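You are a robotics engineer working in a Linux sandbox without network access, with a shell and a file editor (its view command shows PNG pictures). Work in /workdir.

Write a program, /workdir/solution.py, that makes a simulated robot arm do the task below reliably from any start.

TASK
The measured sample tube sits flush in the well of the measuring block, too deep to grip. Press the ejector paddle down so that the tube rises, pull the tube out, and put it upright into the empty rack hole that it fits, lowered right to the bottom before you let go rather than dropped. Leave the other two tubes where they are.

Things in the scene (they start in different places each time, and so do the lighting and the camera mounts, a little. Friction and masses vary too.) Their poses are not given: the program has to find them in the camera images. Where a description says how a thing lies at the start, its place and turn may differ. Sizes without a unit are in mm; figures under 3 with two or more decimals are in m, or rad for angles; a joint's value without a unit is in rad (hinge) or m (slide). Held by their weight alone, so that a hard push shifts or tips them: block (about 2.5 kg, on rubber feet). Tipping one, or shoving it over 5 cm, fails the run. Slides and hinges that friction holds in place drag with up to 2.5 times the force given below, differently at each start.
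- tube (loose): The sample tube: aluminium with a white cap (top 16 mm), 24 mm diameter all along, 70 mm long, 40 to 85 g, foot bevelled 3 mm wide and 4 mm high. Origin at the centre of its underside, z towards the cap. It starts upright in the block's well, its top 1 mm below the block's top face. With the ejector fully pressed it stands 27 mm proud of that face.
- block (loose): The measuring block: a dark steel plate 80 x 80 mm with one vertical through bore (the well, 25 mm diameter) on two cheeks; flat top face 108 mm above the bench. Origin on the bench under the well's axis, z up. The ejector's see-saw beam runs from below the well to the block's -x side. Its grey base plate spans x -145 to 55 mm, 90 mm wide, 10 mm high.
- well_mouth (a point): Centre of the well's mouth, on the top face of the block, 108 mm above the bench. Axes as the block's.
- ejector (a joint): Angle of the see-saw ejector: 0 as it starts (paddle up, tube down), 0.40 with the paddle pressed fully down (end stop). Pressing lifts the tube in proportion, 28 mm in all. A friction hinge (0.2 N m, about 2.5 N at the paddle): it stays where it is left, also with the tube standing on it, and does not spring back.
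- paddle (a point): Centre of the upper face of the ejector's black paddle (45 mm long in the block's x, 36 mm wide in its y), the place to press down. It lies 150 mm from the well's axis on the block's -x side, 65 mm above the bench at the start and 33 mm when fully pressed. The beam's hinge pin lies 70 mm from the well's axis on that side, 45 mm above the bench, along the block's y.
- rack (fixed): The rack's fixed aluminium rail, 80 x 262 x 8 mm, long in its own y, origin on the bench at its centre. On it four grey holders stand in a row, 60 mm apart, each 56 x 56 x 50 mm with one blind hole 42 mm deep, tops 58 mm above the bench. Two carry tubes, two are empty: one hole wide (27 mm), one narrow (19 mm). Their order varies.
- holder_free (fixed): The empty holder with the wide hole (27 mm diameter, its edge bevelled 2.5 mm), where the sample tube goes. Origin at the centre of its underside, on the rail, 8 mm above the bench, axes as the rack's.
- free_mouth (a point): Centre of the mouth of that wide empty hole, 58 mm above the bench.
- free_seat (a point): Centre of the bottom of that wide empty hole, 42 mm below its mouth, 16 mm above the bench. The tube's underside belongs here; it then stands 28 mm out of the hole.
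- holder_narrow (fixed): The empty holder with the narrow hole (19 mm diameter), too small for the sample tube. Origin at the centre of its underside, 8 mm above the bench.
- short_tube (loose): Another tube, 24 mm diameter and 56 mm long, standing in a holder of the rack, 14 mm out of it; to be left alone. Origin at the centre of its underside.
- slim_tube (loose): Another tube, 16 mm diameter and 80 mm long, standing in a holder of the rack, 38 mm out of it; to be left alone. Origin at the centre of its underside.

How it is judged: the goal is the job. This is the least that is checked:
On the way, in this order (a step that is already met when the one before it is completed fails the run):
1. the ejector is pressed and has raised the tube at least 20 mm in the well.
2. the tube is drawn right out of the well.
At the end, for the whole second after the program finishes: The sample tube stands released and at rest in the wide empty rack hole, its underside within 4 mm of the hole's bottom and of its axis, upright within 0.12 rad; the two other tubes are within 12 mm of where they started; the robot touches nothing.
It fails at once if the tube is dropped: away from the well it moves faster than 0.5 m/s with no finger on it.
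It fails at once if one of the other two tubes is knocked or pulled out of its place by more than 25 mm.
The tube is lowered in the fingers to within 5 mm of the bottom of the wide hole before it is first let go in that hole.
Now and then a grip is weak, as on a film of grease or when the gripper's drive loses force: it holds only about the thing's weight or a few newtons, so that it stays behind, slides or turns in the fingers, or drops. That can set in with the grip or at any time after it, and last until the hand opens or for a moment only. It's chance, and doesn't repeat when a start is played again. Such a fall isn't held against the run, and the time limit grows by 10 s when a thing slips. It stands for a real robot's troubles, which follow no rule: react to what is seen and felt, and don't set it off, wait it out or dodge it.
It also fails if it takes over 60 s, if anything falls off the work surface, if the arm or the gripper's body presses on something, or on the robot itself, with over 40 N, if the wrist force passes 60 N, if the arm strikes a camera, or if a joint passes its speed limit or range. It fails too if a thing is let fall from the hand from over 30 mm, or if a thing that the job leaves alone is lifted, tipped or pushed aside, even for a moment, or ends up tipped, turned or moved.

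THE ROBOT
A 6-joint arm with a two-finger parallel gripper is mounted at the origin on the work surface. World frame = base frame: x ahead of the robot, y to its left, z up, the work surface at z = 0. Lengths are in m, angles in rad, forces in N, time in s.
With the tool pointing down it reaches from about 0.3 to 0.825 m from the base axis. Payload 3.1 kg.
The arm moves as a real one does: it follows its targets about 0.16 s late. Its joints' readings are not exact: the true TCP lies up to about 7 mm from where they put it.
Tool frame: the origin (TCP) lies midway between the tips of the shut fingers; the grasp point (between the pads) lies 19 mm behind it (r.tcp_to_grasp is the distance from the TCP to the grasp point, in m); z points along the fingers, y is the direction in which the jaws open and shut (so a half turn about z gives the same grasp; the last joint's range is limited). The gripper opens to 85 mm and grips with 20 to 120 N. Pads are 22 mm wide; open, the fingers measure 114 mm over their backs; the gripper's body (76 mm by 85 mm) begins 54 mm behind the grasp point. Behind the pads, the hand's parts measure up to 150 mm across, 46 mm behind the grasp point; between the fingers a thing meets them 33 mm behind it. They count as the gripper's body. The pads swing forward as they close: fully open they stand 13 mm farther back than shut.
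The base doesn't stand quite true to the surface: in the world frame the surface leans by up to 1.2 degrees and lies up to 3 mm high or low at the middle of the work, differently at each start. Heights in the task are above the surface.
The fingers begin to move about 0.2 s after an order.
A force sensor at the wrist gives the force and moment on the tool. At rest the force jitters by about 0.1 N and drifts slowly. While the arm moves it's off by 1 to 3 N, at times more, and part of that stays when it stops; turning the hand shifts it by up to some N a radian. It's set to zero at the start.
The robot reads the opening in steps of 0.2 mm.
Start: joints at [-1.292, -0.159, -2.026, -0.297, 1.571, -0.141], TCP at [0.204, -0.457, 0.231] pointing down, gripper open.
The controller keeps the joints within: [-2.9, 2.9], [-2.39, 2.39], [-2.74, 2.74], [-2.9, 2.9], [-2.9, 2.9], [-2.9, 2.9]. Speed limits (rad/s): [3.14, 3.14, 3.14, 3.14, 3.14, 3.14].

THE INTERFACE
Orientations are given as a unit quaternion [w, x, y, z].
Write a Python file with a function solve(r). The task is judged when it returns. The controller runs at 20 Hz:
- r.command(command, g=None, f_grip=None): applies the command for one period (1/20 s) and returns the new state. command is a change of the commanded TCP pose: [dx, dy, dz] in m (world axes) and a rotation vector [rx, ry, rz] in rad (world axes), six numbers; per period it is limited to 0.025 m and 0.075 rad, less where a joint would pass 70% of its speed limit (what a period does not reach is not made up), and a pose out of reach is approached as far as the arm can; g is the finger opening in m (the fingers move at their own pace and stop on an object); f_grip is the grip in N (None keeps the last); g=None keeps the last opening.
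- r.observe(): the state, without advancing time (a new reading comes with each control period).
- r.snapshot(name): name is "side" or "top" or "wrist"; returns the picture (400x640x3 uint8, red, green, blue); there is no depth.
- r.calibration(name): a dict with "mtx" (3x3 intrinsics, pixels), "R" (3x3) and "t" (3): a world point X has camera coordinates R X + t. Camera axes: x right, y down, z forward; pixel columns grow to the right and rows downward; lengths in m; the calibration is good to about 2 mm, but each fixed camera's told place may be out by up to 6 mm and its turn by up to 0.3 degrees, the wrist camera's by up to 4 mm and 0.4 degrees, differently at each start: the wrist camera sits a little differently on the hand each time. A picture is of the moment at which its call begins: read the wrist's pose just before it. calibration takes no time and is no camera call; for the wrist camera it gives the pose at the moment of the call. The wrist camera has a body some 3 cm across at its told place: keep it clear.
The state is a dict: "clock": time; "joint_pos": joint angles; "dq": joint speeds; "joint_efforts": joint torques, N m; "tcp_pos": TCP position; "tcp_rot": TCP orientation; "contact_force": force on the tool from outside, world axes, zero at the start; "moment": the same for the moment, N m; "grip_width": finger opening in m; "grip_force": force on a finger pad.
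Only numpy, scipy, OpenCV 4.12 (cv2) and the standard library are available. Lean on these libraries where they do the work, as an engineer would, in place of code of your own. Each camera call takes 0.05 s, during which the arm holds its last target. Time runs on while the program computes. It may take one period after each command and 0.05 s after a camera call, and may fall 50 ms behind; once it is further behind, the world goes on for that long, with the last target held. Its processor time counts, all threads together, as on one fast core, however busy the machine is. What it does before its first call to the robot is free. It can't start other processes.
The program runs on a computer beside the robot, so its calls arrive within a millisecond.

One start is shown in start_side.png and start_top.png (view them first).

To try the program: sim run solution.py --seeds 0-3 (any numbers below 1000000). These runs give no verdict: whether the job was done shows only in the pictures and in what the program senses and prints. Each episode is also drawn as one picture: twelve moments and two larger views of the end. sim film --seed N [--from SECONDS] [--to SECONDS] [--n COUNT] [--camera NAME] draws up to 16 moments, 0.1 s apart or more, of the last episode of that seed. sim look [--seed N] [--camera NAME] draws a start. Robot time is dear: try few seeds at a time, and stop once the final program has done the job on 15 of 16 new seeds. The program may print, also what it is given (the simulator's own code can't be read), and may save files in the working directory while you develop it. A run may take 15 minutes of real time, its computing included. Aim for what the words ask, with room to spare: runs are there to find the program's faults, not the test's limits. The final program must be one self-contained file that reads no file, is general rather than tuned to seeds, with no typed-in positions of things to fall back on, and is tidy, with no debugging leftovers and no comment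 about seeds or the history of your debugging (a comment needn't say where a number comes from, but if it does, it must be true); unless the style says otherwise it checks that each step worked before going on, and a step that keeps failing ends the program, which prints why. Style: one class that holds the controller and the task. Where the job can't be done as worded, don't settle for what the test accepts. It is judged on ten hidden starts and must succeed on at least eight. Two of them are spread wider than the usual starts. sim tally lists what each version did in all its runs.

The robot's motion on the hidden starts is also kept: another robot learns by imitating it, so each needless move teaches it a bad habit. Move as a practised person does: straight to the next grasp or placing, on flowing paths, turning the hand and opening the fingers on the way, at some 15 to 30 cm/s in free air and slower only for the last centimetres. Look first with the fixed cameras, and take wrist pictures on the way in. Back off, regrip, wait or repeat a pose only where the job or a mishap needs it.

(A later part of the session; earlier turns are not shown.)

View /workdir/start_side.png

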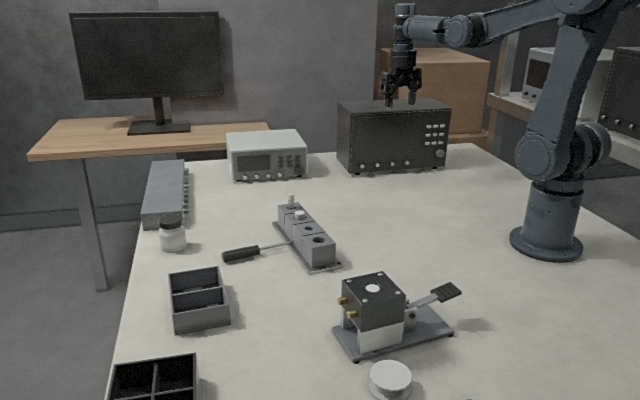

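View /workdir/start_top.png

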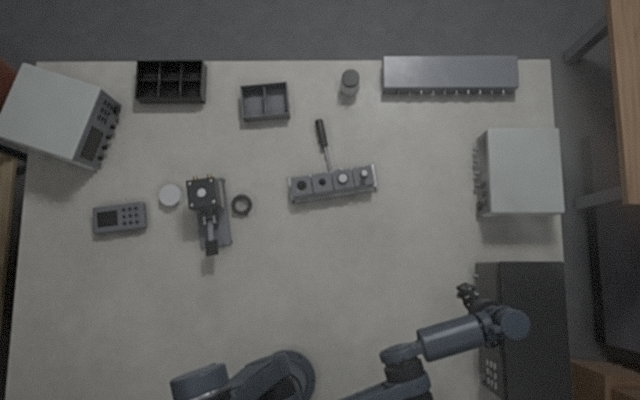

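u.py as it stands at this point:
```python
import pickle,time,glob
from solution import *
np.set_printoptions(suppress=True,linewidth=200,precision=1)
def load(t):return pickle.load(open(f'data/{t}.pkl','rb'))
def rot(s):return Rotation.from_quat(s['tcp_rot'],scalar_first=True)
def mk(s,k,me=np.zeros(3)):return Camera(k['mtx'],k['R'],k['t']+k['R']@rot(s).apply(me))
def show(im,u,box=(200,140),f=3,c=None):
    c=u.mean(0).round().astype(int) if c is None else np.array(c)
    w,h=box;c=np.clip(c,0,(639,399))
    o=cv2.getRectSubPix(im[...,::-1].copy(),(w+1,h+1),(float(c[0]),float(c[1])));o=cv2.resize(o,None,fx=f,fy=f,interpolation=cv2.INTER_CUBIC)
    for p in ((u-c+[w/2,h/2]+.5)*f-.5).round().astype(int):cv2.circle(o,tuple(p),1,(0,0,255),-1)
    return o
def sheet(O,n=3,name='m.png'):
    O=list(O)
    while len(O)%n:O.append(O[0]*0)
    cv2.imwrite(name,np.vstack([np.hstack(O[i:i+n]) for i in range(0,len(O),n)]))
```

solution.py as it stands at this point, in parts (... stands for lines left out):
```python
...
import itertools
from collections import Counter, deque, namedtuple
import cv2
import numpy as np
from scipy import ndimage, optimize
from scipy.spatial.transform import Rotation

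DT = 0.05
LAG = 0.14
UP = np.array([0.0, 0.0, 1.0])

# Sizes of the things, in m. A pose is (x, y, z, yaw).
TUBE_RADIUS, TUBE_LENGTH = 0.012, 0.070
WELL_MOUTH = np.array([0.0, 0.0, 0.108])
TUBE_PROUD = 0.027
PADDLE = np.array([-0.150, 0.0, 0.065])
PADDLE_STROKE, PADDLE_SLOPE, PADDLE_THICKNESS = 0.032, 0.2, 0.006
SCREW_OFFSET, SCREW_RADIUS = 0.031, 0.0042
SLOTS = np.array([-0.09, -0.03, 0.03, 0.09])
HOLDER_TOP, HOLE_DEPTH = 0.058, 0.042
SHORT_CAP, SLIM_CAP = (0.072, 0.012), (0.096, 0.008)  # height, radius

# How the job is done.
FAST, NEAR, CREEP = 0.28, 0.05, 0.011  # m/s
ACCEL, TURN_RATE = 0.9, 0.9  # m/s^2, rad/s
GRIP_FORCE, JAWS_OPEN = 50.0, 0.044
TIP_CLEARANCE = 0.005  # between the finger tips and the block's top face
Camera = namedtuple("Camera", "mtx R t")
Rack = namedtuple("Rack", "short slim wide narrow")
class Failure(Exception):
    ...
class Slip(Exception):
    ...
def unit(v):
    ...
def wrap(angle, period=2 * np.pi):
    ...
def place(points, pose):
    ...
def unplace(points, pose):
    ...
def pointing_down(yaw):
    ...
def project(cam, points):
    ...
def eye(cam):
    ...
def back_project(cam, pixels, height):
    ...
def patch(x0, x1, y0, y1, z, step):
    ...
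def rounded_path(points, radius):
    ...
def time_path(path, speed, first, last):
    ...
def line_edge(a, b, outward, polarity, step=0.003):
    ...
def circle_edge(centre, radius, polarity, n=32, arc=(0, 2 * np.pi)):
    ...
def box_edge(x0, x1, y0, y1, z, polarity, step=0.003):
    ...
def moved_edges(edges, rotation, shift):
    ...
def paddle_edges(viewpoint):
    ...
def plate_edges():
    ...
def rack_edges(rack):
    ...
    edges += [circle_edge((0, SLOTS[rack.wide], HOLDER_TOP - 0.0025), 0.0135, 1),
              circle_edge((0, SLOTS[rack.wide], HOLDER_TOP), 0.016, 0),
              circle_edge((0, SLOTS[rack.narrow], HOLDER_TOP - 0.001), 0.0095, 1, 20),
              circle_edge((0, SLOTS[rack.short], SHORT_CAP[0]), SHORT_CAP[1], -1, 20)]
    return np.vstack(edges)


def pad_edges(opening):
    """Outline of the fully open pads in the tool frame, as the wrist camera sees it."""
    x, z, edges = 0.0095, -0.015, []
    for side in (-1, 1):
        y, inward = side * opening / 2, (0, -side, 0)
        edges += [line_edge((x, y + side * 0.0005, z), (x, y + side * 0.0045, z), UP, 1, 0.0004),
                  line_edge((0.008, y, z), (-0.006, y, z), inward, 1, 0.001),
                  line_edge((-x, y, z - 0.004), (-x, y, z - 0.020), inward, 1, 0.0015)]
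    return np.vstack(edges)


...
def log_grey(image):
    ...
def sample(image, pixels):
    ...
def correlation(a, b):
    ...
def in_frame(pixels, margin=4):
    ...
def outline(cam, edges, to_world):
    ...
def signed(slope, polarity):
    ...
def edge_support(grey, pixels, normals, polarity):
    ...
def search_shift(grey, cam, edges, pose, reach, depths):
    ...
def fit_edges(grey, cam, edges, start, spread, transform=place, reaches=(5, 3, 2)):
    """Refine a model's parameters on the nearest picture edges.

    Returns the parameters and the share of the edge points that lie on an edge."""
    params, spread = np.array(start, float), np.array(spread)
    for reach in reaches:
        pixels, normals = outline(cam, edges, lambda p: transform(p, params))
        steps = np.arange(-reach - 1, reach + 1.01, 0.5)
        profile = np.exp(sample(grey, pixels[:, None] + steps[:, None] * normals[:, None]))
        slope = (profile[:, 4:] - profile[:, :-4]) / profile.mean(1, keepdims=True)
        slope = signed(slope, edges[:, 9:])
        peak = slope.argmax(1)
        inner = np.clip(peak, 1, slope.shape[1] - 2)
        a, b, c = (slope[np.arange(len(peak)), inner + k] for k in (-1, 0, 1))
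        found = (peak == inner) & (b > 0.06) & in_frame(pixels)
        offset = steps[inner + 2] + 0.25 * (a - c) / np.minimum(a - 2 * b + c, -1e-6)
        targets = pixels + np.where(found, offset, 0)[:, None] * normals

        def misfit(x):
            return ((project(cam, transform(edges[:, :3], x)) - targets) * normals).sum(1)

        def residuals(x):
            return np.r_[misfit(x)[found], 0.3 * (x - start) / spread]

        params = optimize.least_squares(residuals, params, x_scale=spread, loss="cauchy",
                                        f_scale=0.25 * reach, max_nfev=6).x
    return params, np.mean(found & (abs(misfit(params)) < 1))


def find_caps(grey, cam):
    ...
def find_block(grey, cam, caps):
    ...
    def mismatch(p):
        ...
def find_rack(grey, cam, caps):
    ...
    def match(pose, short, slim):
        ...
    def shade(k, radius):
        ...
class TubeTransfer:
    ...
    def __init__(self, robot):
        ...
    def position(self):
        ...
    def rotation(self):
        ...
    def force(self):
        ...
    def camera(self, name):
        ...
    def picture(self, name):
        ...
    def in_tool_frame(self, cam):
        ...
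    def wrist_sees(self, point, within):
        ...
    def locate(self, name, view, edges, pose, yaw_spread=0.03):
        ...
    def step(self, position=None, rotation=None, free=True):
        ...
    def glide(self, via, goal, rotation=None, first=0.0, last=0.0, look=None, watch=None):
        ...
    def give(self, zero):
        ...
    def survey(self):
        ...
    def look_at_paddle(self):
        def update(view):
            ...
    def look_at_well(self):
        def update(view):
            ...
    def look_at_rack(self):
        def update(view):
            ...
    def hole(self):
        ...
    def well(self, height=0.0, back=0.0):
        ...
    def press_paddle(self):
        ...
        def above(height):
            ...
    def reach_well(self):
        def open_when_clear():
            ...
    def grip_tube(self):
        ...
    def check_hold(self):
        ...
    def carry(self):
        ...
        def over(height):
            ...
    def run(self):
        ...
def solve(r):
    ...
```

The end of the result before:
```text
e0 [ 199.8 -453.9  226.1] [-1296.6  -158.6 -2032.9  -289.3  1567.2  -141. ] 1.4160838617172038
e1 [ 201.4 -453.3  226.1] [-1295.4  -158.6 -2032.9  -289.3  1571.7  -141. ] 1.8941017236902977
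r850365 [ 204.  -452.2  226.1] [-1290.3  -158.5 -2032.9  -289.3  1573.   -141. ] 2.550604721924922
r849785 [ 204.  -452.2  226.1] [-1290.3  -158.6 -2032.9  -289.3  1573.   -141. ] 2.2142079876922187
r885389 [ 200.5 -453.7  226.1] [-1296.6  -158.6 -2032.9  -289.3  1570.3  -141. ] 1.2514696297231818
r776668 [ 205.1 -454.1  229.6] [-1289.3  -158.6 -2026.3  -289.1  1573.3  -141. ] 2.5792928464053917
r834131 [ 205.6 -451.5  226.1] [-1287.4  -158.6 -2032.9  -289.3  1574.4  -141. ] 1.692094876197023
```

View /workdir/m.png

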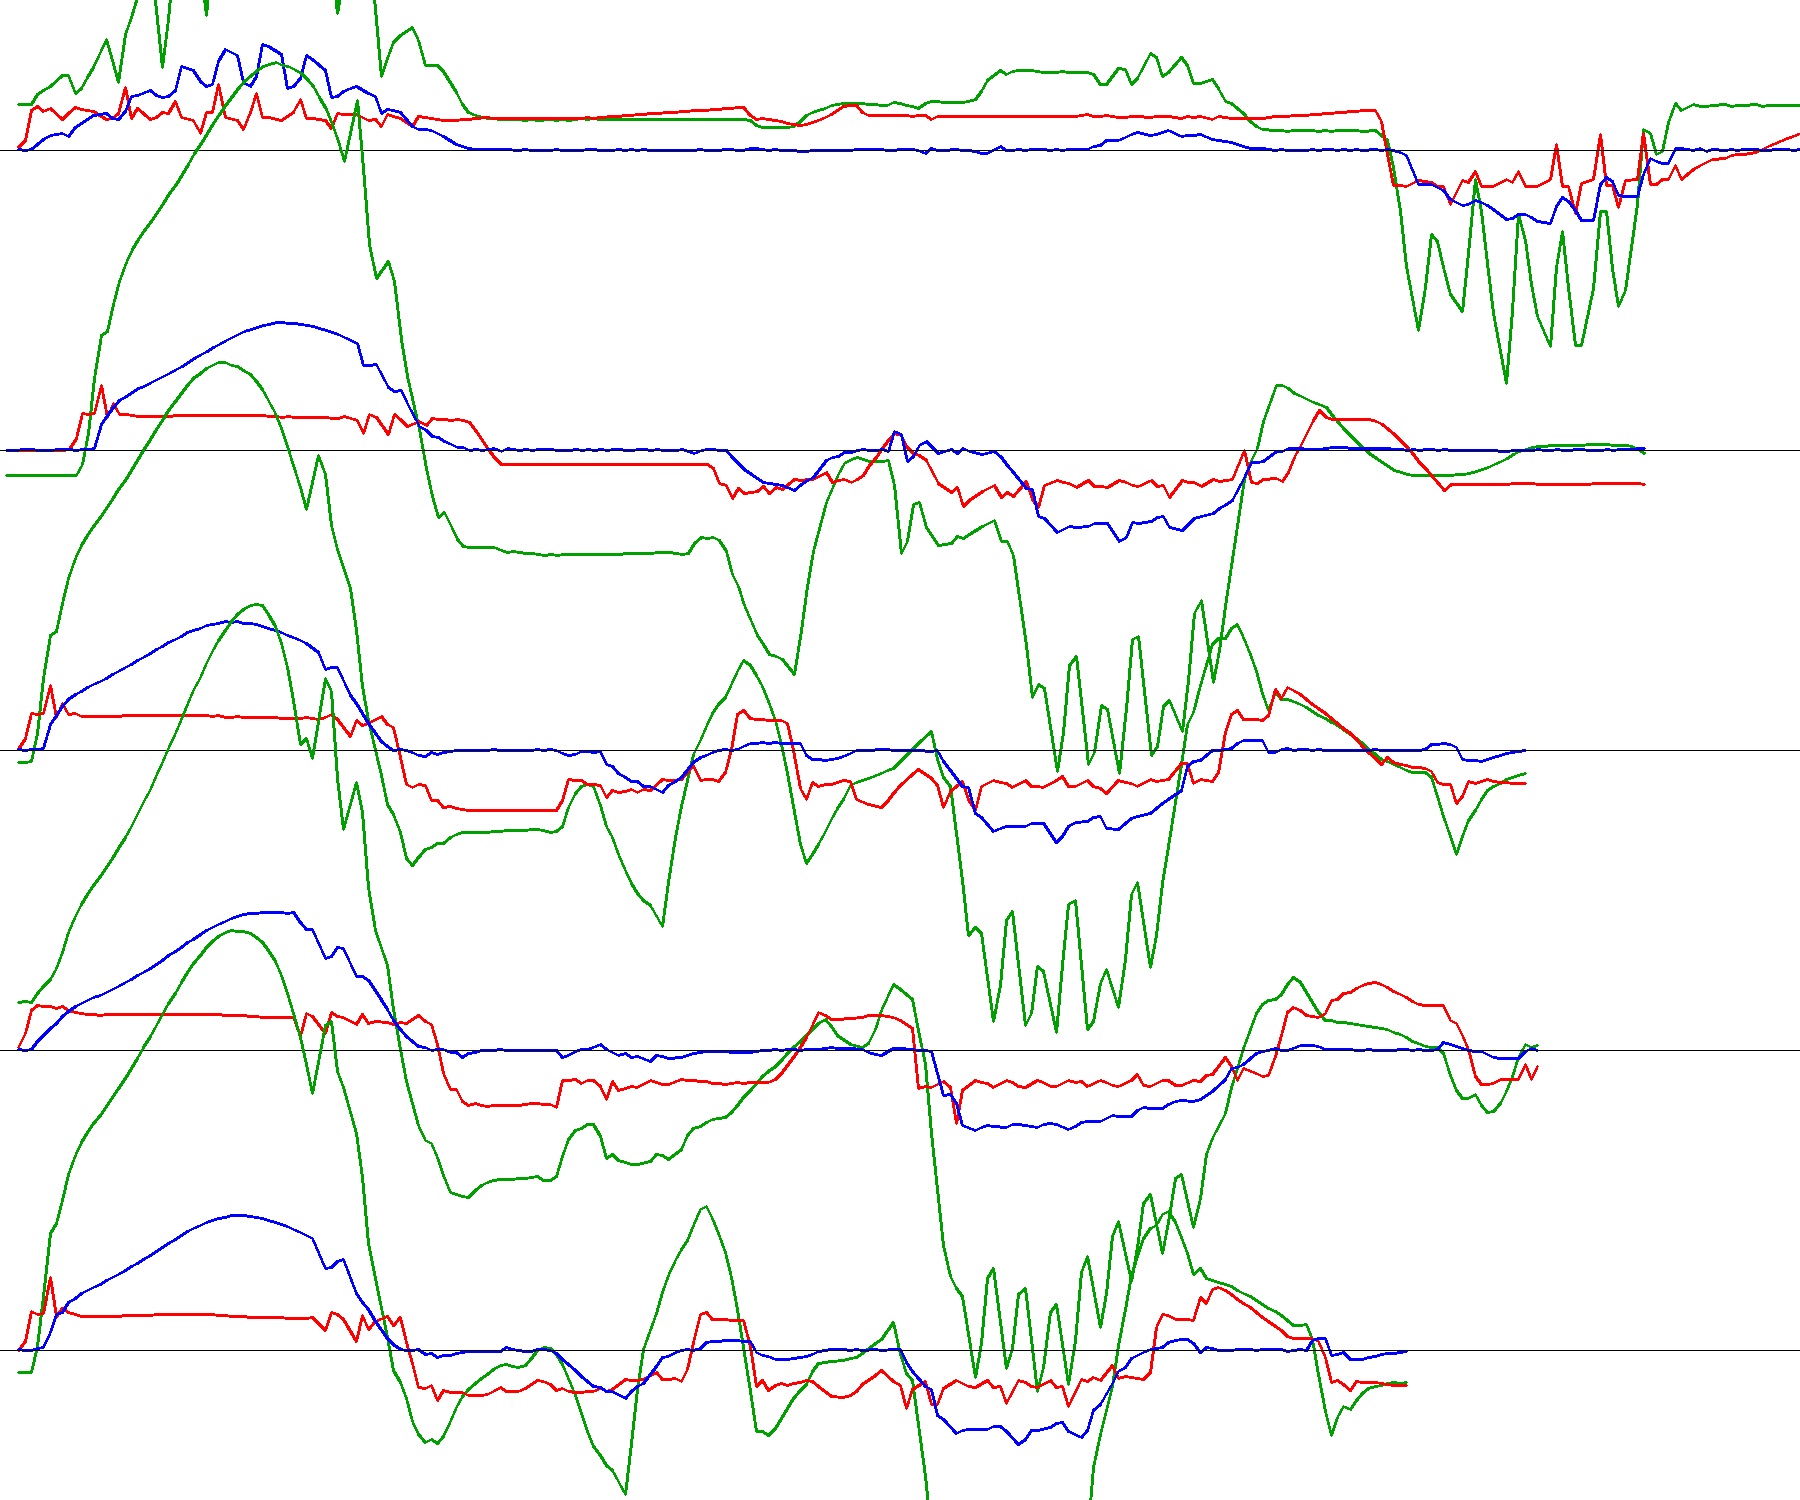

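```bash
cd /workdir; cat > t9.py <<'E'
from u import *
D=[]
for t in('e0','e1','r850365','r849785','r885389','r776668','r834131'):
    d=load(t);g=lambda k:np.array([l[0][k] for l in d['L']]);T,P,Q,F,dq,W=map(g,('clock','tcp_pos','joint_pos','joint_efforts','dq','contact_force'))
    C=np.array([l[1] for l in d['L']])-P[0] if t[0]=='e' else np.cumsum([l[1][:3] for l in d['L']],0)
    C=C+[.2038,-.4565,.2312]
    q=np.arctan2(C[:,1],C[:,0])-np.arcsin(.0707/np.hypot(C[:,0],C[:,1]));ph=np.arctan2(P[:,1],P[:,0])-np.arcsin(.0707/np.hypot(P[:,0],P[:,1]))
    D.append((T,q,ph,Q[:,0],F[:,0],dq[:,0],Q[:,4]))
np.set_printoptions(precision=1)
for k,a,b in((2,2.9,4.2),(2,9.4,11.4),(0,3,4.2),(0,12.7,14.3)):
    T,q,ph,Q,F,dq,q5=D[k];print()
    for i in np.nonzero((T>a)&(T<b))[0]:print(round(T[i],2),np.array([q[i]-ph[i],q[i]-Q[i],(q[i]-q[i-1])/(T[i]-T[i-1]),dq[i],q5[i]-np.pi/2])*1e3,F[i].round(1))
E
python t9.py
```

```text

2.91 [ 82.   79.1 523.5 564.9  -3. ] 2.0
2.96 [ 83.6  76.4 511.6 561.6 -10.4] 4.5
3.01 [ 87.3  79.9 637.8 570.8 -11. ] 4.0
3.11 [ 58.6  53.7 284.8 415.8  -7.1] 1.9
3.16 [ 54.8  48.4 290.8 389.9  -9.8] 4.4
3.21 [ 45.5  38.9 208.3 398.7 -10.4] 3.7
3.26 [ 32.9  28.4 154.4 306.7  -6.7] 2.9
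3.36 [ 12.5   8.3  46.9 158.5  -6.3] 3.6
3.41 [  7.5   3.3  47.4 129.3  -6.3] 3.1
3.46 [ 6.8  2.6 88.1 88.2 -6.3] 4.0
3.51 [ 2.3 -1.8  0.  83.3 -6.3] 3.8
3.56 [-1.1 -5.3  0.  57.8 -6.3] 3.8
3.61 [-3.4 -7.6  0.  34.4 -6.3] 3.7
3.66 [-4.7 -8.9  0.  19.8 -6.3] 3.8
3.71 [-5.3 -9.6  0.  13.9 -6.7] 3.7
3.76 [-4.8 -9.8  0.  -2.2 -7.7] 3.5
3.81 [-4.5 -9.8  0.   2.1 -8.4] 2.3
3.86 [-4.2 -9.7  0.  -0.8 -8.9] 1.2
3.91 [-4.1 -9.8  0.   0.  -9.3] 0.1
3.96 [-4.1 -9.8  0.   6.8 -9.2] -0.9
4.01 [ -4.4 -10.    0.  -10.   -9.1] -1.8
4.06 [ -4.8 -10.3   0.    8.6  -8.8] -1.8
4.11 [ -4.8 -10.2   0.    3.4  -8.6] -1.8
4.16 [ -5.  -10.3   0.   -0.6  -8.4] -1.9

9.46 [ -67.1  -69.5 -343.3 -533.9   -3.9] -3.8
9.51 [ -63.5  -65.9 -446.2 -495.8   -3.9] -4.0
9.56 [ -61.7  -63.9 -435.5 -459.1   -3.3] -4.1
9.61 [ -71.   -72.9 -633.7 -445.2   -2.8] -4.5
9.71 [ -55.3  -57.  -273.3 -423.6   -2.2] -3.7
9.76 [ -48.4  -50.  -270.  -391.    -2. ] -3.9
9.81 [ -40.1  -41.5 -207.1 -361.9   -1.7] -3.8
9.86 [ -33.4  -34.7 -214.  -335.1   -1.5] -3.7
9.96 [  -8.1  -11.   -59.5 -186.6   -5.6] -0.0
10.01 [ -2.6  -5.5 -18.7 -84.7  -5.8] -4.1
10.06 [  1.1  -1.7  -6.  -85.2  -5.5] -4.2
10.11 [  4.6   1.8 -11.1 -73.4  -5.5] -3.7
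10.21 [ 8.3  5.5 -8.7 -9.6 -5.6] -3.6
10.26 [  8.5   6.    0.  -11.   -4.9] -3.9
10.31 [ 8.1  6.   0.   8.5 -3.5] -2.8
10.36 [ 7.2  5.6 -0.   7.7 -2.2] -1.0
10.41 [ 6.5  5.3 -0.   7.1 -1.2] 0.7
10.46 [ 5.9  5.   0.   5.2 -0.5] 2.2
10.51 [5.4 4.8 0.  4.7 0.1] 3.6
10.56 [5.  4.6 0.  2.2 0.6] 4.9
10.61 [ 4.5  4.2  0.1 12.6  1. ] 4.1
10.66 [ 3.6  3.5 -0.  17.   1.4] 3.8
10.71 [ 2.8  2.7  0.1 13.6  1.6] 3.8
10.76 [ 2.   2.   0.  13.7  1.8] 3.8
10.81 [ 1.2  1.3  0.  11.6  2. ] 3.8
10.86 [ 0.6  0.7  0.  11.9  2.1] 3.8
10.91 [-0.   0.1  0.  10.3  2.3] 3.8
10.96 [-0.6 -0.4  0.3 11.3  2.3] 3.8
11.01 [-1.1 -0.8  0.4  9.9  2.4] 3.6
11.06 [-1.6 -1.3  0.   9.7  2.5] 3.2
11.11 [-2.  -1.7  0.1  8.8  2.5] 2.6
11.16 [-2.3 -2.  -0.   6.5  2.6] 1.9
11.21 [-2.6 -2.3  0.   3.8  2.6] 1.1
11.26 [-2.8 -2.5  0.  -0.   2.6] 0.3
11.31 [-2.9 -2.5  0.   1.   2.6] -0.6
11.36 [-2.9 -2.5  0.  -1.   2.6] -1.5

3.05 [ 34.4  40.3 297.2 242.6  13.4] 2.9
3.1 [ 35.8  40.6 267.5 271.8  11.3] 4.4
3.15 [ 35.5  39.  237.7 265.8   8.7] 4.1
3.2 [ 32.9  36.3 207.6 249.6   8.7] 3.9
3.3 [ 19.2  23.2  88.6 153.9   9.8] 2.9
3.35 [ 19.   23.5 146.3 136.   11. ] 4.1
3.4 [ 18.3  22.4 115.  137.7  10.3] 4.0
3.45 [ 16.   19.9  83.2 128.1   9.8] 3.9
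3.5 [ 12.7  16.3  50.6 111.8   9.3] 3.8
3.55 [ 8.6 12.1 17.1 88.6  9. ] 3.7
3.65 [ 2.7  5.9  0.  34.9  8.4] 3.7
3.7 [ 1.5  4.5  0.  20.1  8.2] 3.8
3.75 [ 0.8  3.8  0.  11.1  8. ] 3.8
3.8 [0.5 3.4 0.  4.2 7.9] 3.9
3.9 [0.4 3.2 0.  0.2 7.7] 4.0
3.95 [0.3 3.1 0.  2.9 7.7] 4.0
4.0 [0.3 3.  0.  1.4 7.6] 3.9
4.05 [0.2 3.  0.  0.  7.6] 3.9
4.15 [ 0.3  3.1  0.  -0.5  7.6] 4.0

12.75 [ -37.1  -36.4 -185.8 -472.     3.6] -3.7
12.8 [ -34.8  -34.4 -341.  -228.9    2.8] 2.0
12.85 [ -41.2  -40.5 -308.3 -185.3    3.5] -4.5
12.9 [ -45.1  -44.4 -273.5 -207.8    3.5] -4.4
12.95 [ -46.3  -44.3 -236.8 -302.5    6.9] -7.2
13.0 [ -41.5  -38.6 -198.3 -310.9    9. ] -3.8
13.1 [ -18.1  -15.4  -78.9 -310.1    8.5] -3.6
13.15 [  -9.3   -8.5 -115.3 -162.1    3.8] 2.1
13.2 [-10.7  -8.5 -70.8 -55.8   7.2] -4.3
13.25 [ -8.9  -6.4 -24.1 -78.3   8.1] -4.3
13.3 [ -4.7  -2.1   0.  -91.1   8.3] -3.7
13.35 [ -0.2   2.5   0.  -90.5   8.6] -3.7
13.4 [2.6 4.7 0.  9.2 6.9] -2.0
13.45 [1.6 4.  0.  9.8 7.7] -3.6
13.55 [ 2.   4.6  0.  -5.5  8.3] -2.5
13.6 [1.6 4.3 0.  8.4 8.6] -2.0
13.65 [ 1.5  4.3  0.  -7.2  8.9] -1.6
13.7 [1.7 4.5 0.  2.4 8.9] -1.2
13.8 [ 1.6  4.5  0.  -2.3  9.1] -1.0
13.85 [1.4 4.3 0.  5.4 9.1] -0.7
13.9 [ 1.5  4.4  0.  -4.8  9.1] -0.5
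13.95 [1.5 4.4 0.  4.3 9.1] -0.5
14.05 [1.6 4.5 0.  2.2 9.1] -0.3
14.1 [ 1.4  4.4  0.  -0.9  9.1] 0.1
14.15 [ 1.6  4.5  0.  -1.5  9.1] 0.4
14.2 [1.3 4.4 0.  2.3 9.7] 0.8
```

```bash
cd /workdir; python - <<'E'
s=open('solution.py').read()
s=s.replace("profile = np.exp(sample(grey, pixels[:, None] + steps[:, None] * normals[:, None]))","profile = np.exp(GAMMA * sample(grey, pixels[:, None] + steps[:, None] * normals[:, None]))")
s=s.replace("slope = (profile[:, 4:] - profile[:, :-4]) / profile.mean(1, keepdims=True)","slope = (profile[:, 4:] - profile[:, :-4]) / profile.mean(1, keepdims=True) / GAMMA")
s=s.replace("UP = np","GAMMA = 2.2  # edges lie truest in linear light\nUP = np")
s=s.replace('''def pad_edges''','''def tube_edges(foot, axis, viewpoint):
    """What shows of the tube from a viewpoint: its sides, its ends and the groove below its cap."""
    offset = viewpoint - foot
    front = unit(offset - (offset @ axis) * axis)
    near, far = (-1.25, 1.25), (np.pi - 1.25, np.pi + 1.25)

    def arc(height, span, polarity=0, outward=1):
        edges = circle_edge((0, 0, height), TUBE_RADIUS, polarity, 16, span)
        edges[:, 6:9] = outward * UP
        return edges

    groove = TUBE_LENGTH - CAP_LENGTH
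    edges = [arc(0.004, near), arc(groove - 0.0009, near, -1), arc(groove + 0.0009, near, 1),
             arc(TUBE_LENGTH, far if offset @ axis > TUBE_LENGTH else near)]
    edges += [line_edge((0, s * TUBE_RADIUS, 0.006), (0, s * TUBE_RADIUS, TUBE_LENGTH - 0.002),
                        (0, s, 0), 0) for s in (-1, 1)]
    frame = Rotation.from_matrix(np.column_stack([front, np.cross(axis, front), axis]))
    return moved_edges(np.vstack(edges), frame, foot)


def pad_edges''')
s=s.replace("TUBE_RADIUS, TUBE_LENGTH = 0.012, 0.070","TUBE_RADIUS, TUBE_LENGTH, CAP_LENGTH = 0.012, 0.070, 0.016")
open('solution.py','w').write(s)
E
cat > t7.py <<'E'
from u import *
import solution
O=[]
for t,me,b,ft in(('r849785',[-4,.8,-1.2],[555.2,157.3,11.3,-272],[-.65,0,46.8]),('r885389',[-3.5,-3.2,-.4],[507.3,282.1,5.7,325],[0,0,46.5]),('r776668',[-5,.1,.8],[530.9,184.3,8.6,-280],[-.2,0,48]),('r834131',[-1.7,-.4,-1.4],[653,169,7.3,66],[.85,0,46.7])):
    d=load(t);b=np.array(b)/1e3;print(t)
    for i,(n,s,k,im) in enumerate(d['S']):
        cam=mk(s,k,np.array(me)/1e3*(i>0));g=log_grey(im);tc=cam._replace(R=cam.R@rot(s).as_matrix(),t=cam.R@s['tcp_pos']+cam.t)
        if n=='top':continue
        if s['clock']<5.5:
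            for ga in(1,2.2):
              solution.GAMMA=ga
              if i==0:
                  q,sh=fit_edges(g,tc,pad_edges(.0853),np.r_[me,0]/1e3,(.01,.01,.01,.005),reaches=(8,5,3,2));print('pads',q*1e3,sh,end=' | ');continue
              for th in(0.003,.005):
                solution.PADDLE_THICKNESS=th;E=paddle_edges(unplace(eye(cam),b)) if s['clock']<4 else plate_edges()
                p=search_shift(g,cam,E,b,.022,(0,));q,sh=fit_edges(g,cam,E,p,(.01,.01,.01,.003));print(((q-b)*1e3),round(sh,2),end=' | ')
            print()
        elif s['grip_width']<.03:
            f=np.array(ft)/1e3;E=tube_edges(f,-UP,eye(tc))[:64]
            tr=lambda p,x:Rotation.from_rotvec([0,x[2],0]).apply(p-[0,0,-.01])+[x[0],0,x[1]-.01]
            q,sh=fit_edges(g,tc,E,[0,0,0],(.001,.005,.05),tr)
            if i%2:print('tube',q*1e3,round(sh,2),end=' ');O.append(show(im,project(tc,E[:,:3]),(110,130),3,(286,255)))
sheet(O[:18],6,'m2.png')
E
python t7.py
```

View /workdir/m2.png

```text
r849785
pads [-4.   0.8 -1.2 -4.9] 1.0 | pads [-4.1  0.7 -0.5 -3.3] 0.9142857142857143 | 
[-0.3  3.2 -1.4 -0.2] 0.88 | [-0.8  5.7 -5.1 -0.1] 0.88 | [0.4 1.1 2.4 0.1] 0.89 | [-0.1  3.6 -1.2  1. ] 0.89 | 
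[-0.4  3.9 -4.   0.2] 0.91 | [-0.8  4.6 -5.4  0.3] 0.91 | [ 0.3  2.9 -1.   0.1] 0.91 | [-0.   3.5 -2.3  0.1] 0.91 | 
[-0.3  3.2 -4.   0.2] 0.86 | [-0.4  3.2 -4.2  0.2] 0.86 | [ 0.4  2.9 -2.1  0.4] 0.85 | [ 0.2  2.9 -2.4  0.3] 0.85 | 
[ 0.2  0.7  0.3 -3.4] 0.78 | [ 0.2  0.7  0.3 -3.4] 0.78 | [ 0.2  0.7  1.  -3.7] 0.76 | [ 0.2  0.7  1.  -3.7] 0.76 | 
[-0.   0.  -0.1  1.4] 0.78 | [-0.   0.  -0.1  1.4] 0.78 | [ 0.1 -0.1  0.6  2.2] 0.8 | [ 0.1 -0.1  0.6  2.2] 0.8 | 
tube [-1.1  3.4 18.5] 0.61 tube [ -0.7   2.9 -10.4] 0.58 tube [ -0.9   3.2 -13.4] 0.69 tube [-1.   3.4 -9.4] 0.55 tube [ -0.6   2.6 -21.6] 0.56 tube [ -0.9   3.2 -18.4] 0.61 tube [ -0.8   3.  -22.9] 0.64 r885389
pads [-3.5 -3.2 -0.4 -3.4] 1.0 | pads [-3.7 -3.2  0.3 -2. ] 0.9571428571428572 | 
[-1.9 -0.1  0.8 -2.1] 0.88 | [-2.7  3.  -4.1 -1.9] 0.95 | [-1.5 -1.5  3.5 -2.1] 0.88 | [-2.2  1.4 -0.8 -1.5] 0.92 | 
[-2.3  1.8 -2.2  1.6] 0.92 | [-3.3  3.  -5.6  1.7] 0.99 | [-1.9  1.1  0.2  1.5] 0.92 | [-2.5  1.9 -2.   1.1] 0.95 | 
[-1.8  1.2 -1.8  0.3] 0.92 | [-2.3  1.2 -3.3 -0.7] 0.91 | [-1.1  1.1  0.6  1.1] 0.91 | [-1.2  1.1  0.1  0.7] 0.9 | 
[-1.7  0.8 -2.2  0.3] 0.75 | [-1.8  0.8 -2.4  0.4] 0.75 | [-1.   1.  -0.2  0.6] 0.76 | [-1.1  1.  -0.4  0.9] 0.75 | 
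[-0.2  0.4  0.  -0.2] 0.58 | [-0.2  0.4  0.  -0.2] 0.58 | [-0.2  0.4  0.6  0.2] 0.56 | [-0.2  0.4  0.6  0.2] 0.56 | 
[ 0.  -0.1  0.   0.5] 0.77 | [ 0.  -0.1  0.   0.5] 0.77 | [ 0.1 -0.1  0.6  0.9] 0.74 | [ 0.1 -0.1  0.6  0.9] 0.74 | 
tube [-1.3  4.9 46.6] 0.45 tube [-0.9  4.2 37.9] 0.7 tube [ -1.2   4.3 -20.7] 0.69 tube [ -1.3   4.6 -30.1] 0.67 tube [ -1.3   4.6 -28.6] 0.69 tube [ -1.1   4.1 -32.2] 0.62 tube [ -1.4   5.  -30.4] 0.61 r776668
pads [-5.   0.1  0.8  4.5] 1.0 | pads [-5.1  0.1  1.5  5.9] 0.9857142857142858 | 
[-0.1  2.8 -1.1  4.1] 0.86 | [-0.6  5.1 -4.   4.8] 0.85 | [0.5 0.9 2.  4.7] 0.89 | [-0.   3.3 -1.   6. ] 0.9 | 
[-2.3  4.4 -8.2 -2.1] 0.82 | [ -3.5   5.5 -11.4  -3.2] 0.86 | [-0.6  2.4 -2.3 -1.4] 0.89 | [-1.1  3.  -3.8 -1.7] 0.89 | 
[-1.1  2.7 -5.   0.8] 0.9 | [-1.2  2.7 -5.2  0.8] 0.89 | [-0.4  2.3 -2.9  0.8] 0.88 | [-0.6  2.3 -3.1  0.5] 0.89 | 
[ 0.2  0.6  0.5 -0.9] 0.76 | [ 0.2  0.6  0.5 -0.9] 0.76 | [0.3 0.4 2.2 1.1] 0.67 | [0.3 0.4 2.2 1.1] 0.67 | 
[-0.  -0.1 -0.   0.8] 0.71 | [-0.  -0.1 -0.   0.8] 0.71 | [ 0.2 -0.3  1.3  1.8] 0.7 | [ 0.2 -0.3  1.3  1.8] 0.7 | 
tube [-2.4  3.5 80.6] 0.53 tube [-2.2  3.  21.6] 0.53 tube [-2.2  3.  -6.2] 0.72 tube [-2.3  3.4 -8.4] 0.69 tube [ -2.3   3.3 -10.2] 0.67 tube [-2.3  3.3 -6. ] 0.67 r834131
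pads [-1.7 -0.4 -1.4 -3. ] 1.0 | pads [-1.8 -0.4 -0.8 -1.8] 0.9714285714285714 | 
[ 0.8  1.1 -0.4 14.5] 0.85 | [ 0.6  4.9 -6.  12.9] 0.86 | [ 0.8 -0.8  2.6 13.7] 0.85 | [ 0.6  3.3 -2.9 15.1] 0.88 | 
[ 0.8  3.3 -4.2 12. ] 0.9 | [ 0.2  4.9 -7.1 13.8] 0.88 | [ 1.2  2.3 -1.3 12.9] 0.89 | [ 0.7  3.8 -4.  14.4] 0.9 | 
[ 0.9  1.6 -5.8  1.1] 0.9 | [ 0.8  1.7 -6.2  1.1] 0.91 | [ 1.3  1.3 -4.   0.3] 0.91 | [ 1.2  1.4 -4.3  0.2] 0.91 | 
[ 0.4  1.4 -6.6  1.8] 0.69 | [ 0.2  1.5 -6.8  2.4] 0.69 | [ 0.9  1.4 -5.4  2. ] 0.69 | [ 0.7  1.5 -5.6  2.7] 0.69 | 
[ 0.4  0.4  1.  -0.6] 0.76 | [ 0.4  0.4  1.  -0.6] 0.76 | [ 0.4  0.4  1.8 -0.1] 0.74 | [ 0.4  0.4  1.8 -0.1] 0.74 | 
[0.1 0.  0.  1. ] 0.72 | [0.1 0.  0.  1. ] 0.72 | [0.2 0.1 0.8 1.6] 0.7 | [0.2 0.1 0.8 1.6] 0.7 | 
tube [ -1.6   2.4 -10.4] 0.48 tube [-1.3  2.4 32.9] 0.61 tube [-0.7  1.5  1. ] 0.73 tube [-1.   1.7  4.1] 0.77 tube [-1.   1.7  4. ] 0.77
```

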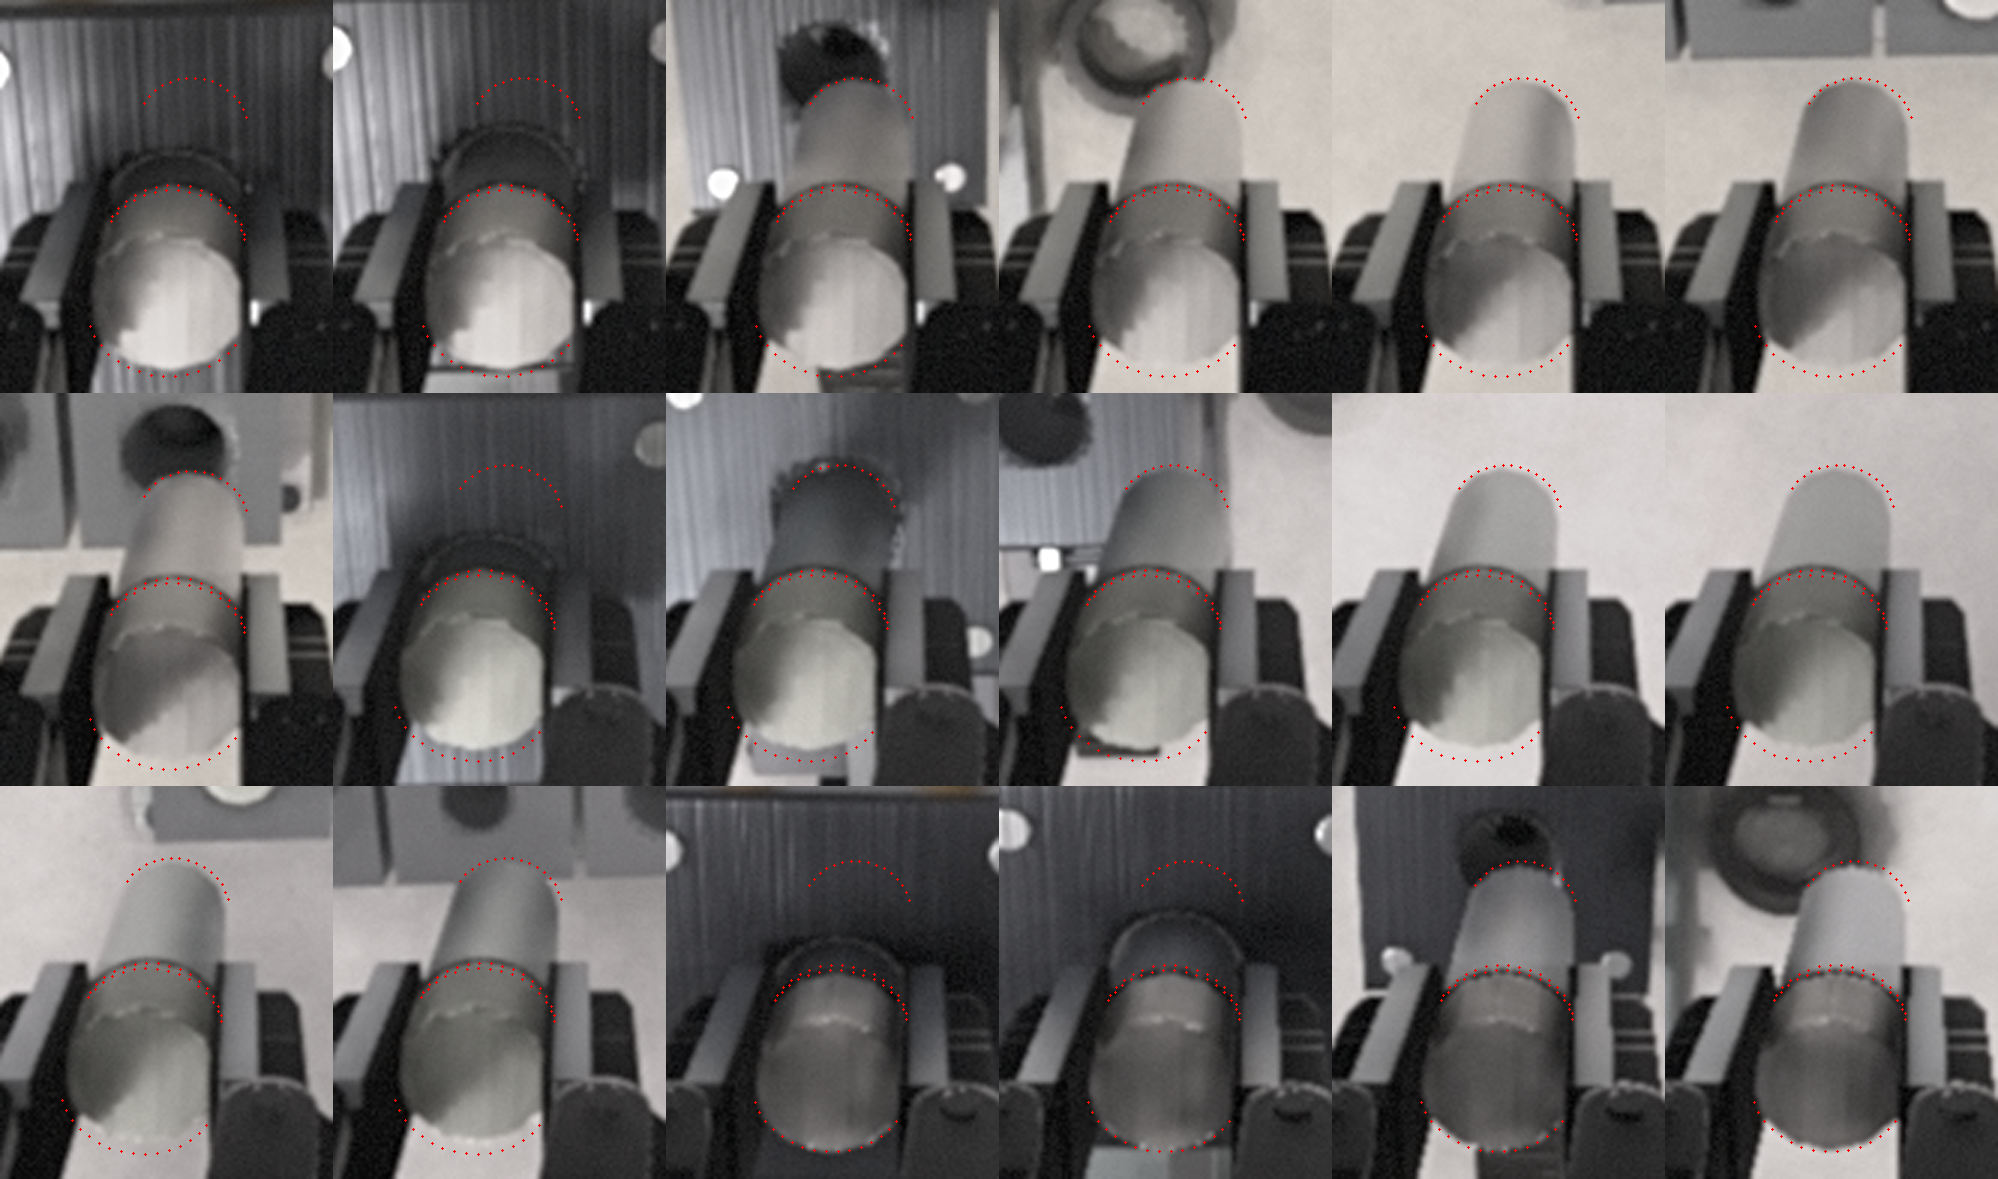

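```bash
cd /workdir; python - <<'E'
s=open('solution.py').read()
s=s.replace("0.032, 0.2, 0.006","0.032, 0.2, 0.004")
s=s.replace('''    def arc(height, span, polarity=0, outward=1):
        edges = circle_edge((0, 0, height), TUBE_RADIUS, polarity, 16, span)
        edges[:, 6:9] = outward * UP
        return edges
''','''    def arc(height, span, polarity=0, radius=0.0117):
        edges = circle_edge((0, 0, height), radius, polarity, 16, span)
        edges[:, 6:9] = UP
        return edges
''').replace("arc(groove - 0.0009, near, -1), arc(groove + 0.0009, near, 1)","arc(groove - 0.002, near, -1), arc(groove, near, 1)").replace("else near)]","else near, 0, 0.011)]")
open('solution.py','w').write(s)
E
cat > t10.py <<'E'
from u import *
Q=[];P=[];R=[]
for t in('e0','e1','r885389','r834131'):
    for l in load(t)['L']:Q.append(l[0]['joint_pos']);P.append(l[0]['tcp_pos']);R.append(rot(l[0]).as_matrix())
Q,P,R=map(np.array,(Q,P,R))
c,s=np.cos(Q[:,0]),np.sin(Q[:,0]);loc=lambda v:np.c_[c*v[:,0]+s*v[:,1],-s*v[:,0]+c*v[:,1],v[:,2]]
p=loc(P);z=loc(R[:,:,2]);a2=Q[:,1];a3=Q[:,1]-Q[:,2];a4=a3+Q[:,3]
for nm,i in(('r',0),('t',1),('z',2)):
    A=np.c_[np.ones(len(Q)),z[:,i],np.sin(a2),np.cos(a2),np.sin(a3),np.cos(a3),np.sin(a4) if i==0 else np.cos(a4)]
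    x=np.linalg.lstsq(A,p[:,i],rcond=None)[0];print(nm,x*1e3,(A@x-p[:,i]).std()*1e3)
print(a4[::150]*1e3, z[::150,0]*1e3,Q[::100]*1e3)
for t,me,b in(('r849785',[-4,.8,-.5],[555.2,157.3,11.3,-272]),('r885389',[-3.5,-3.2,.3],[507.3,282.1,5.7,325]),('r776668',[-5,.1,1.5],[530.9,184.3,8.6,-280]),('r834131',[-1.7,-.4,-.8],[653,169,7.3,66]),('e0',[-3.8,-2.5,0.5],[636,82,3.6,337])):
    d=load(t);b=np.array(b)/1e3;print(t)
    for i,(n,s,k,im) in enumerate(d['S']):
        cam=mk(s,k,np.array(me)/1e3);g=log_grey(im)
        if (4.5<s['clock']<5.5 and t[0]=='r') or (n[0]=='d' and i>23):
            q=search_shift(g,cam,plate_edges(),b,.01,(-.004,0,.004));q,sh=fit_edges(g,cam,plate_edges(),q,(.01,.01,.004,.03));w=place(WELL_MOUTH,q)
            hs=np.arange(-.002,.04,.001);E=circle_edge(w,.0113,-1,24,(q[3]+1.4,q[3]+2*np.pi-1.4))
            V=[outline(cam,E,lambda p:p+h*UP) for h in hs];sc=edge_support(g,*map(np.array,zip(*V)),E[:,9])
            print(round(hs[sc.argmax()]*1e3),sc.max().round(2),(unplace(eye(cam),q)*1e3).round(),(sc[::3]*10).round(),fit_edges(g,cam,E,[hs[sc.argmax()]],[.01],lambda p,h:p+h[0]*UP)[0]*1e3)
E
python t10.py
```

```text
r [  0.  232.5 338.1  -0.  356.3  -0.  207.6] 1.3089386935800988e-13
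t [ 70.3 232.5  -0.   -0.    0.   -0.    0. ] 3.5989367018227136e-14
z [234.2 232.5  -0.  338.    0.  356.3 207.7] 1.1584512075044517e-13
[1585.  1566.3 1563.9 1556.2 1565.8 1558.1 1569.1] [-14.2   4.5   6.9  14.6   5.   12.7   1.7] [[-1296.6  -158.6 -2032.9  -289.3  1567.2  -141. ]
 [  -96.4   118.  -2291.5  -851.4  1577.8  -431. ]
 [  -75.2   271.3 -1799.2  -512.3  1579.3  -363.2]
 [   32.4  -415.6 -2274.4  -294.9  1568.    280.6]
 [  243.1  -114.6 -2178.5  -496.9  1562.7   329.4]
 [ -289.9   212.6 -1976.6  -633.1  1568.2   -39.7]
 [  403.9     8.  -2067.3  -509.5  1568.4    88.5]
 [ -634.8   674.1 -1463.7  -568.8  1571.3  -771.1]
 [  175.3   310.7 -2192.6  -940.1  1569.2    96.9]
 [ -240.6   -58.6 -2462.6  -834.9  1571.2  -167.6]]
r849785
22 0.94 [ -3. -11. 298.] [7. 7. 8. 9. 9. 9. 9. 9. 9. 9. 9. 8. 6. 3.] [17.3]
24 0.82 [ 58. -15. 307.] [ 2.  2.  2.  2.  1.  1.  1.  4.  8.  8.  6.  3. -0. -0.] [25.2]
r885389
27 1.0 [-12. -11. 292.] [ 7.  7.  8.  8.  8.  9.  9. 10. 10. 10. 10. 10. 10.  9.] [25.2]
25 0.96 [ 49. -12. 307.] [ 2.  2.  2.  2.  1.  1.  2.  7.  9. 10.  8.  1. -1. -2.] [23.2]
r776668
28 1.0 [ -1.  -9. 293.] [ 6.  7.  7.  7.  8.  9. 10. 10. 10. 10. 10. 10. 10.  9.] [21.6]
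27 1.0 [ 60. -14. 302.] [ 4.  4.  3.  4.  4.  4.  5.  6. 10. 10. 10.  9.  2. -1.] [25.3]
r834131
32 1.0 [ -3.  -8. 293.] [ 6.  6.  7.  7.  7.  8.  9. 10. 10. 10. 10. 10. 10. 10.] [28.2]
28 1.0 [ 55.  -7. 303.] [ 3.  3.  3.  3.  3.  3.  4.  6.  9. 10. 10. 10.  4.  2.] [27.1]
e0
26 1.0 [-16. -20. 325.] [ 8.  9.  9.  9. 10. 10. 10. 10. 10. 10. 10. 10. 10. 10.] [24.9]
25 1.0 [ 27. -20. 325.] [ 4.  4.  4.  5.  7.  9. 10. 10. 10. 10. 10.  9.  4.  1.] [21.4]
25 1.0 [ 59. -20. 324.] [ 3.  3.  3.  4.  4.  4.  6. 10. 10. 10. 10.  6.  1. -0.] [23.7]
26 1.0 [ 68. -20. 321.] [ 4.  4.  4.  3.  4.  4.  6.  9. 10. 10. 10.  6.  1. -1.] [24.2]
25 1.0 [ 70. -21. 310.] [ 4.  4.  4.  4.  4.  4.  5.  8. 10. 10. 10.  3.  1. -0.] [24.3]
25 1.0 [ 69. -21. 294.] [ 4.  4.  3.  3.  4.  4.  5.  8. 10. 10.  9.  1. -1. -1.] [24.4]
```

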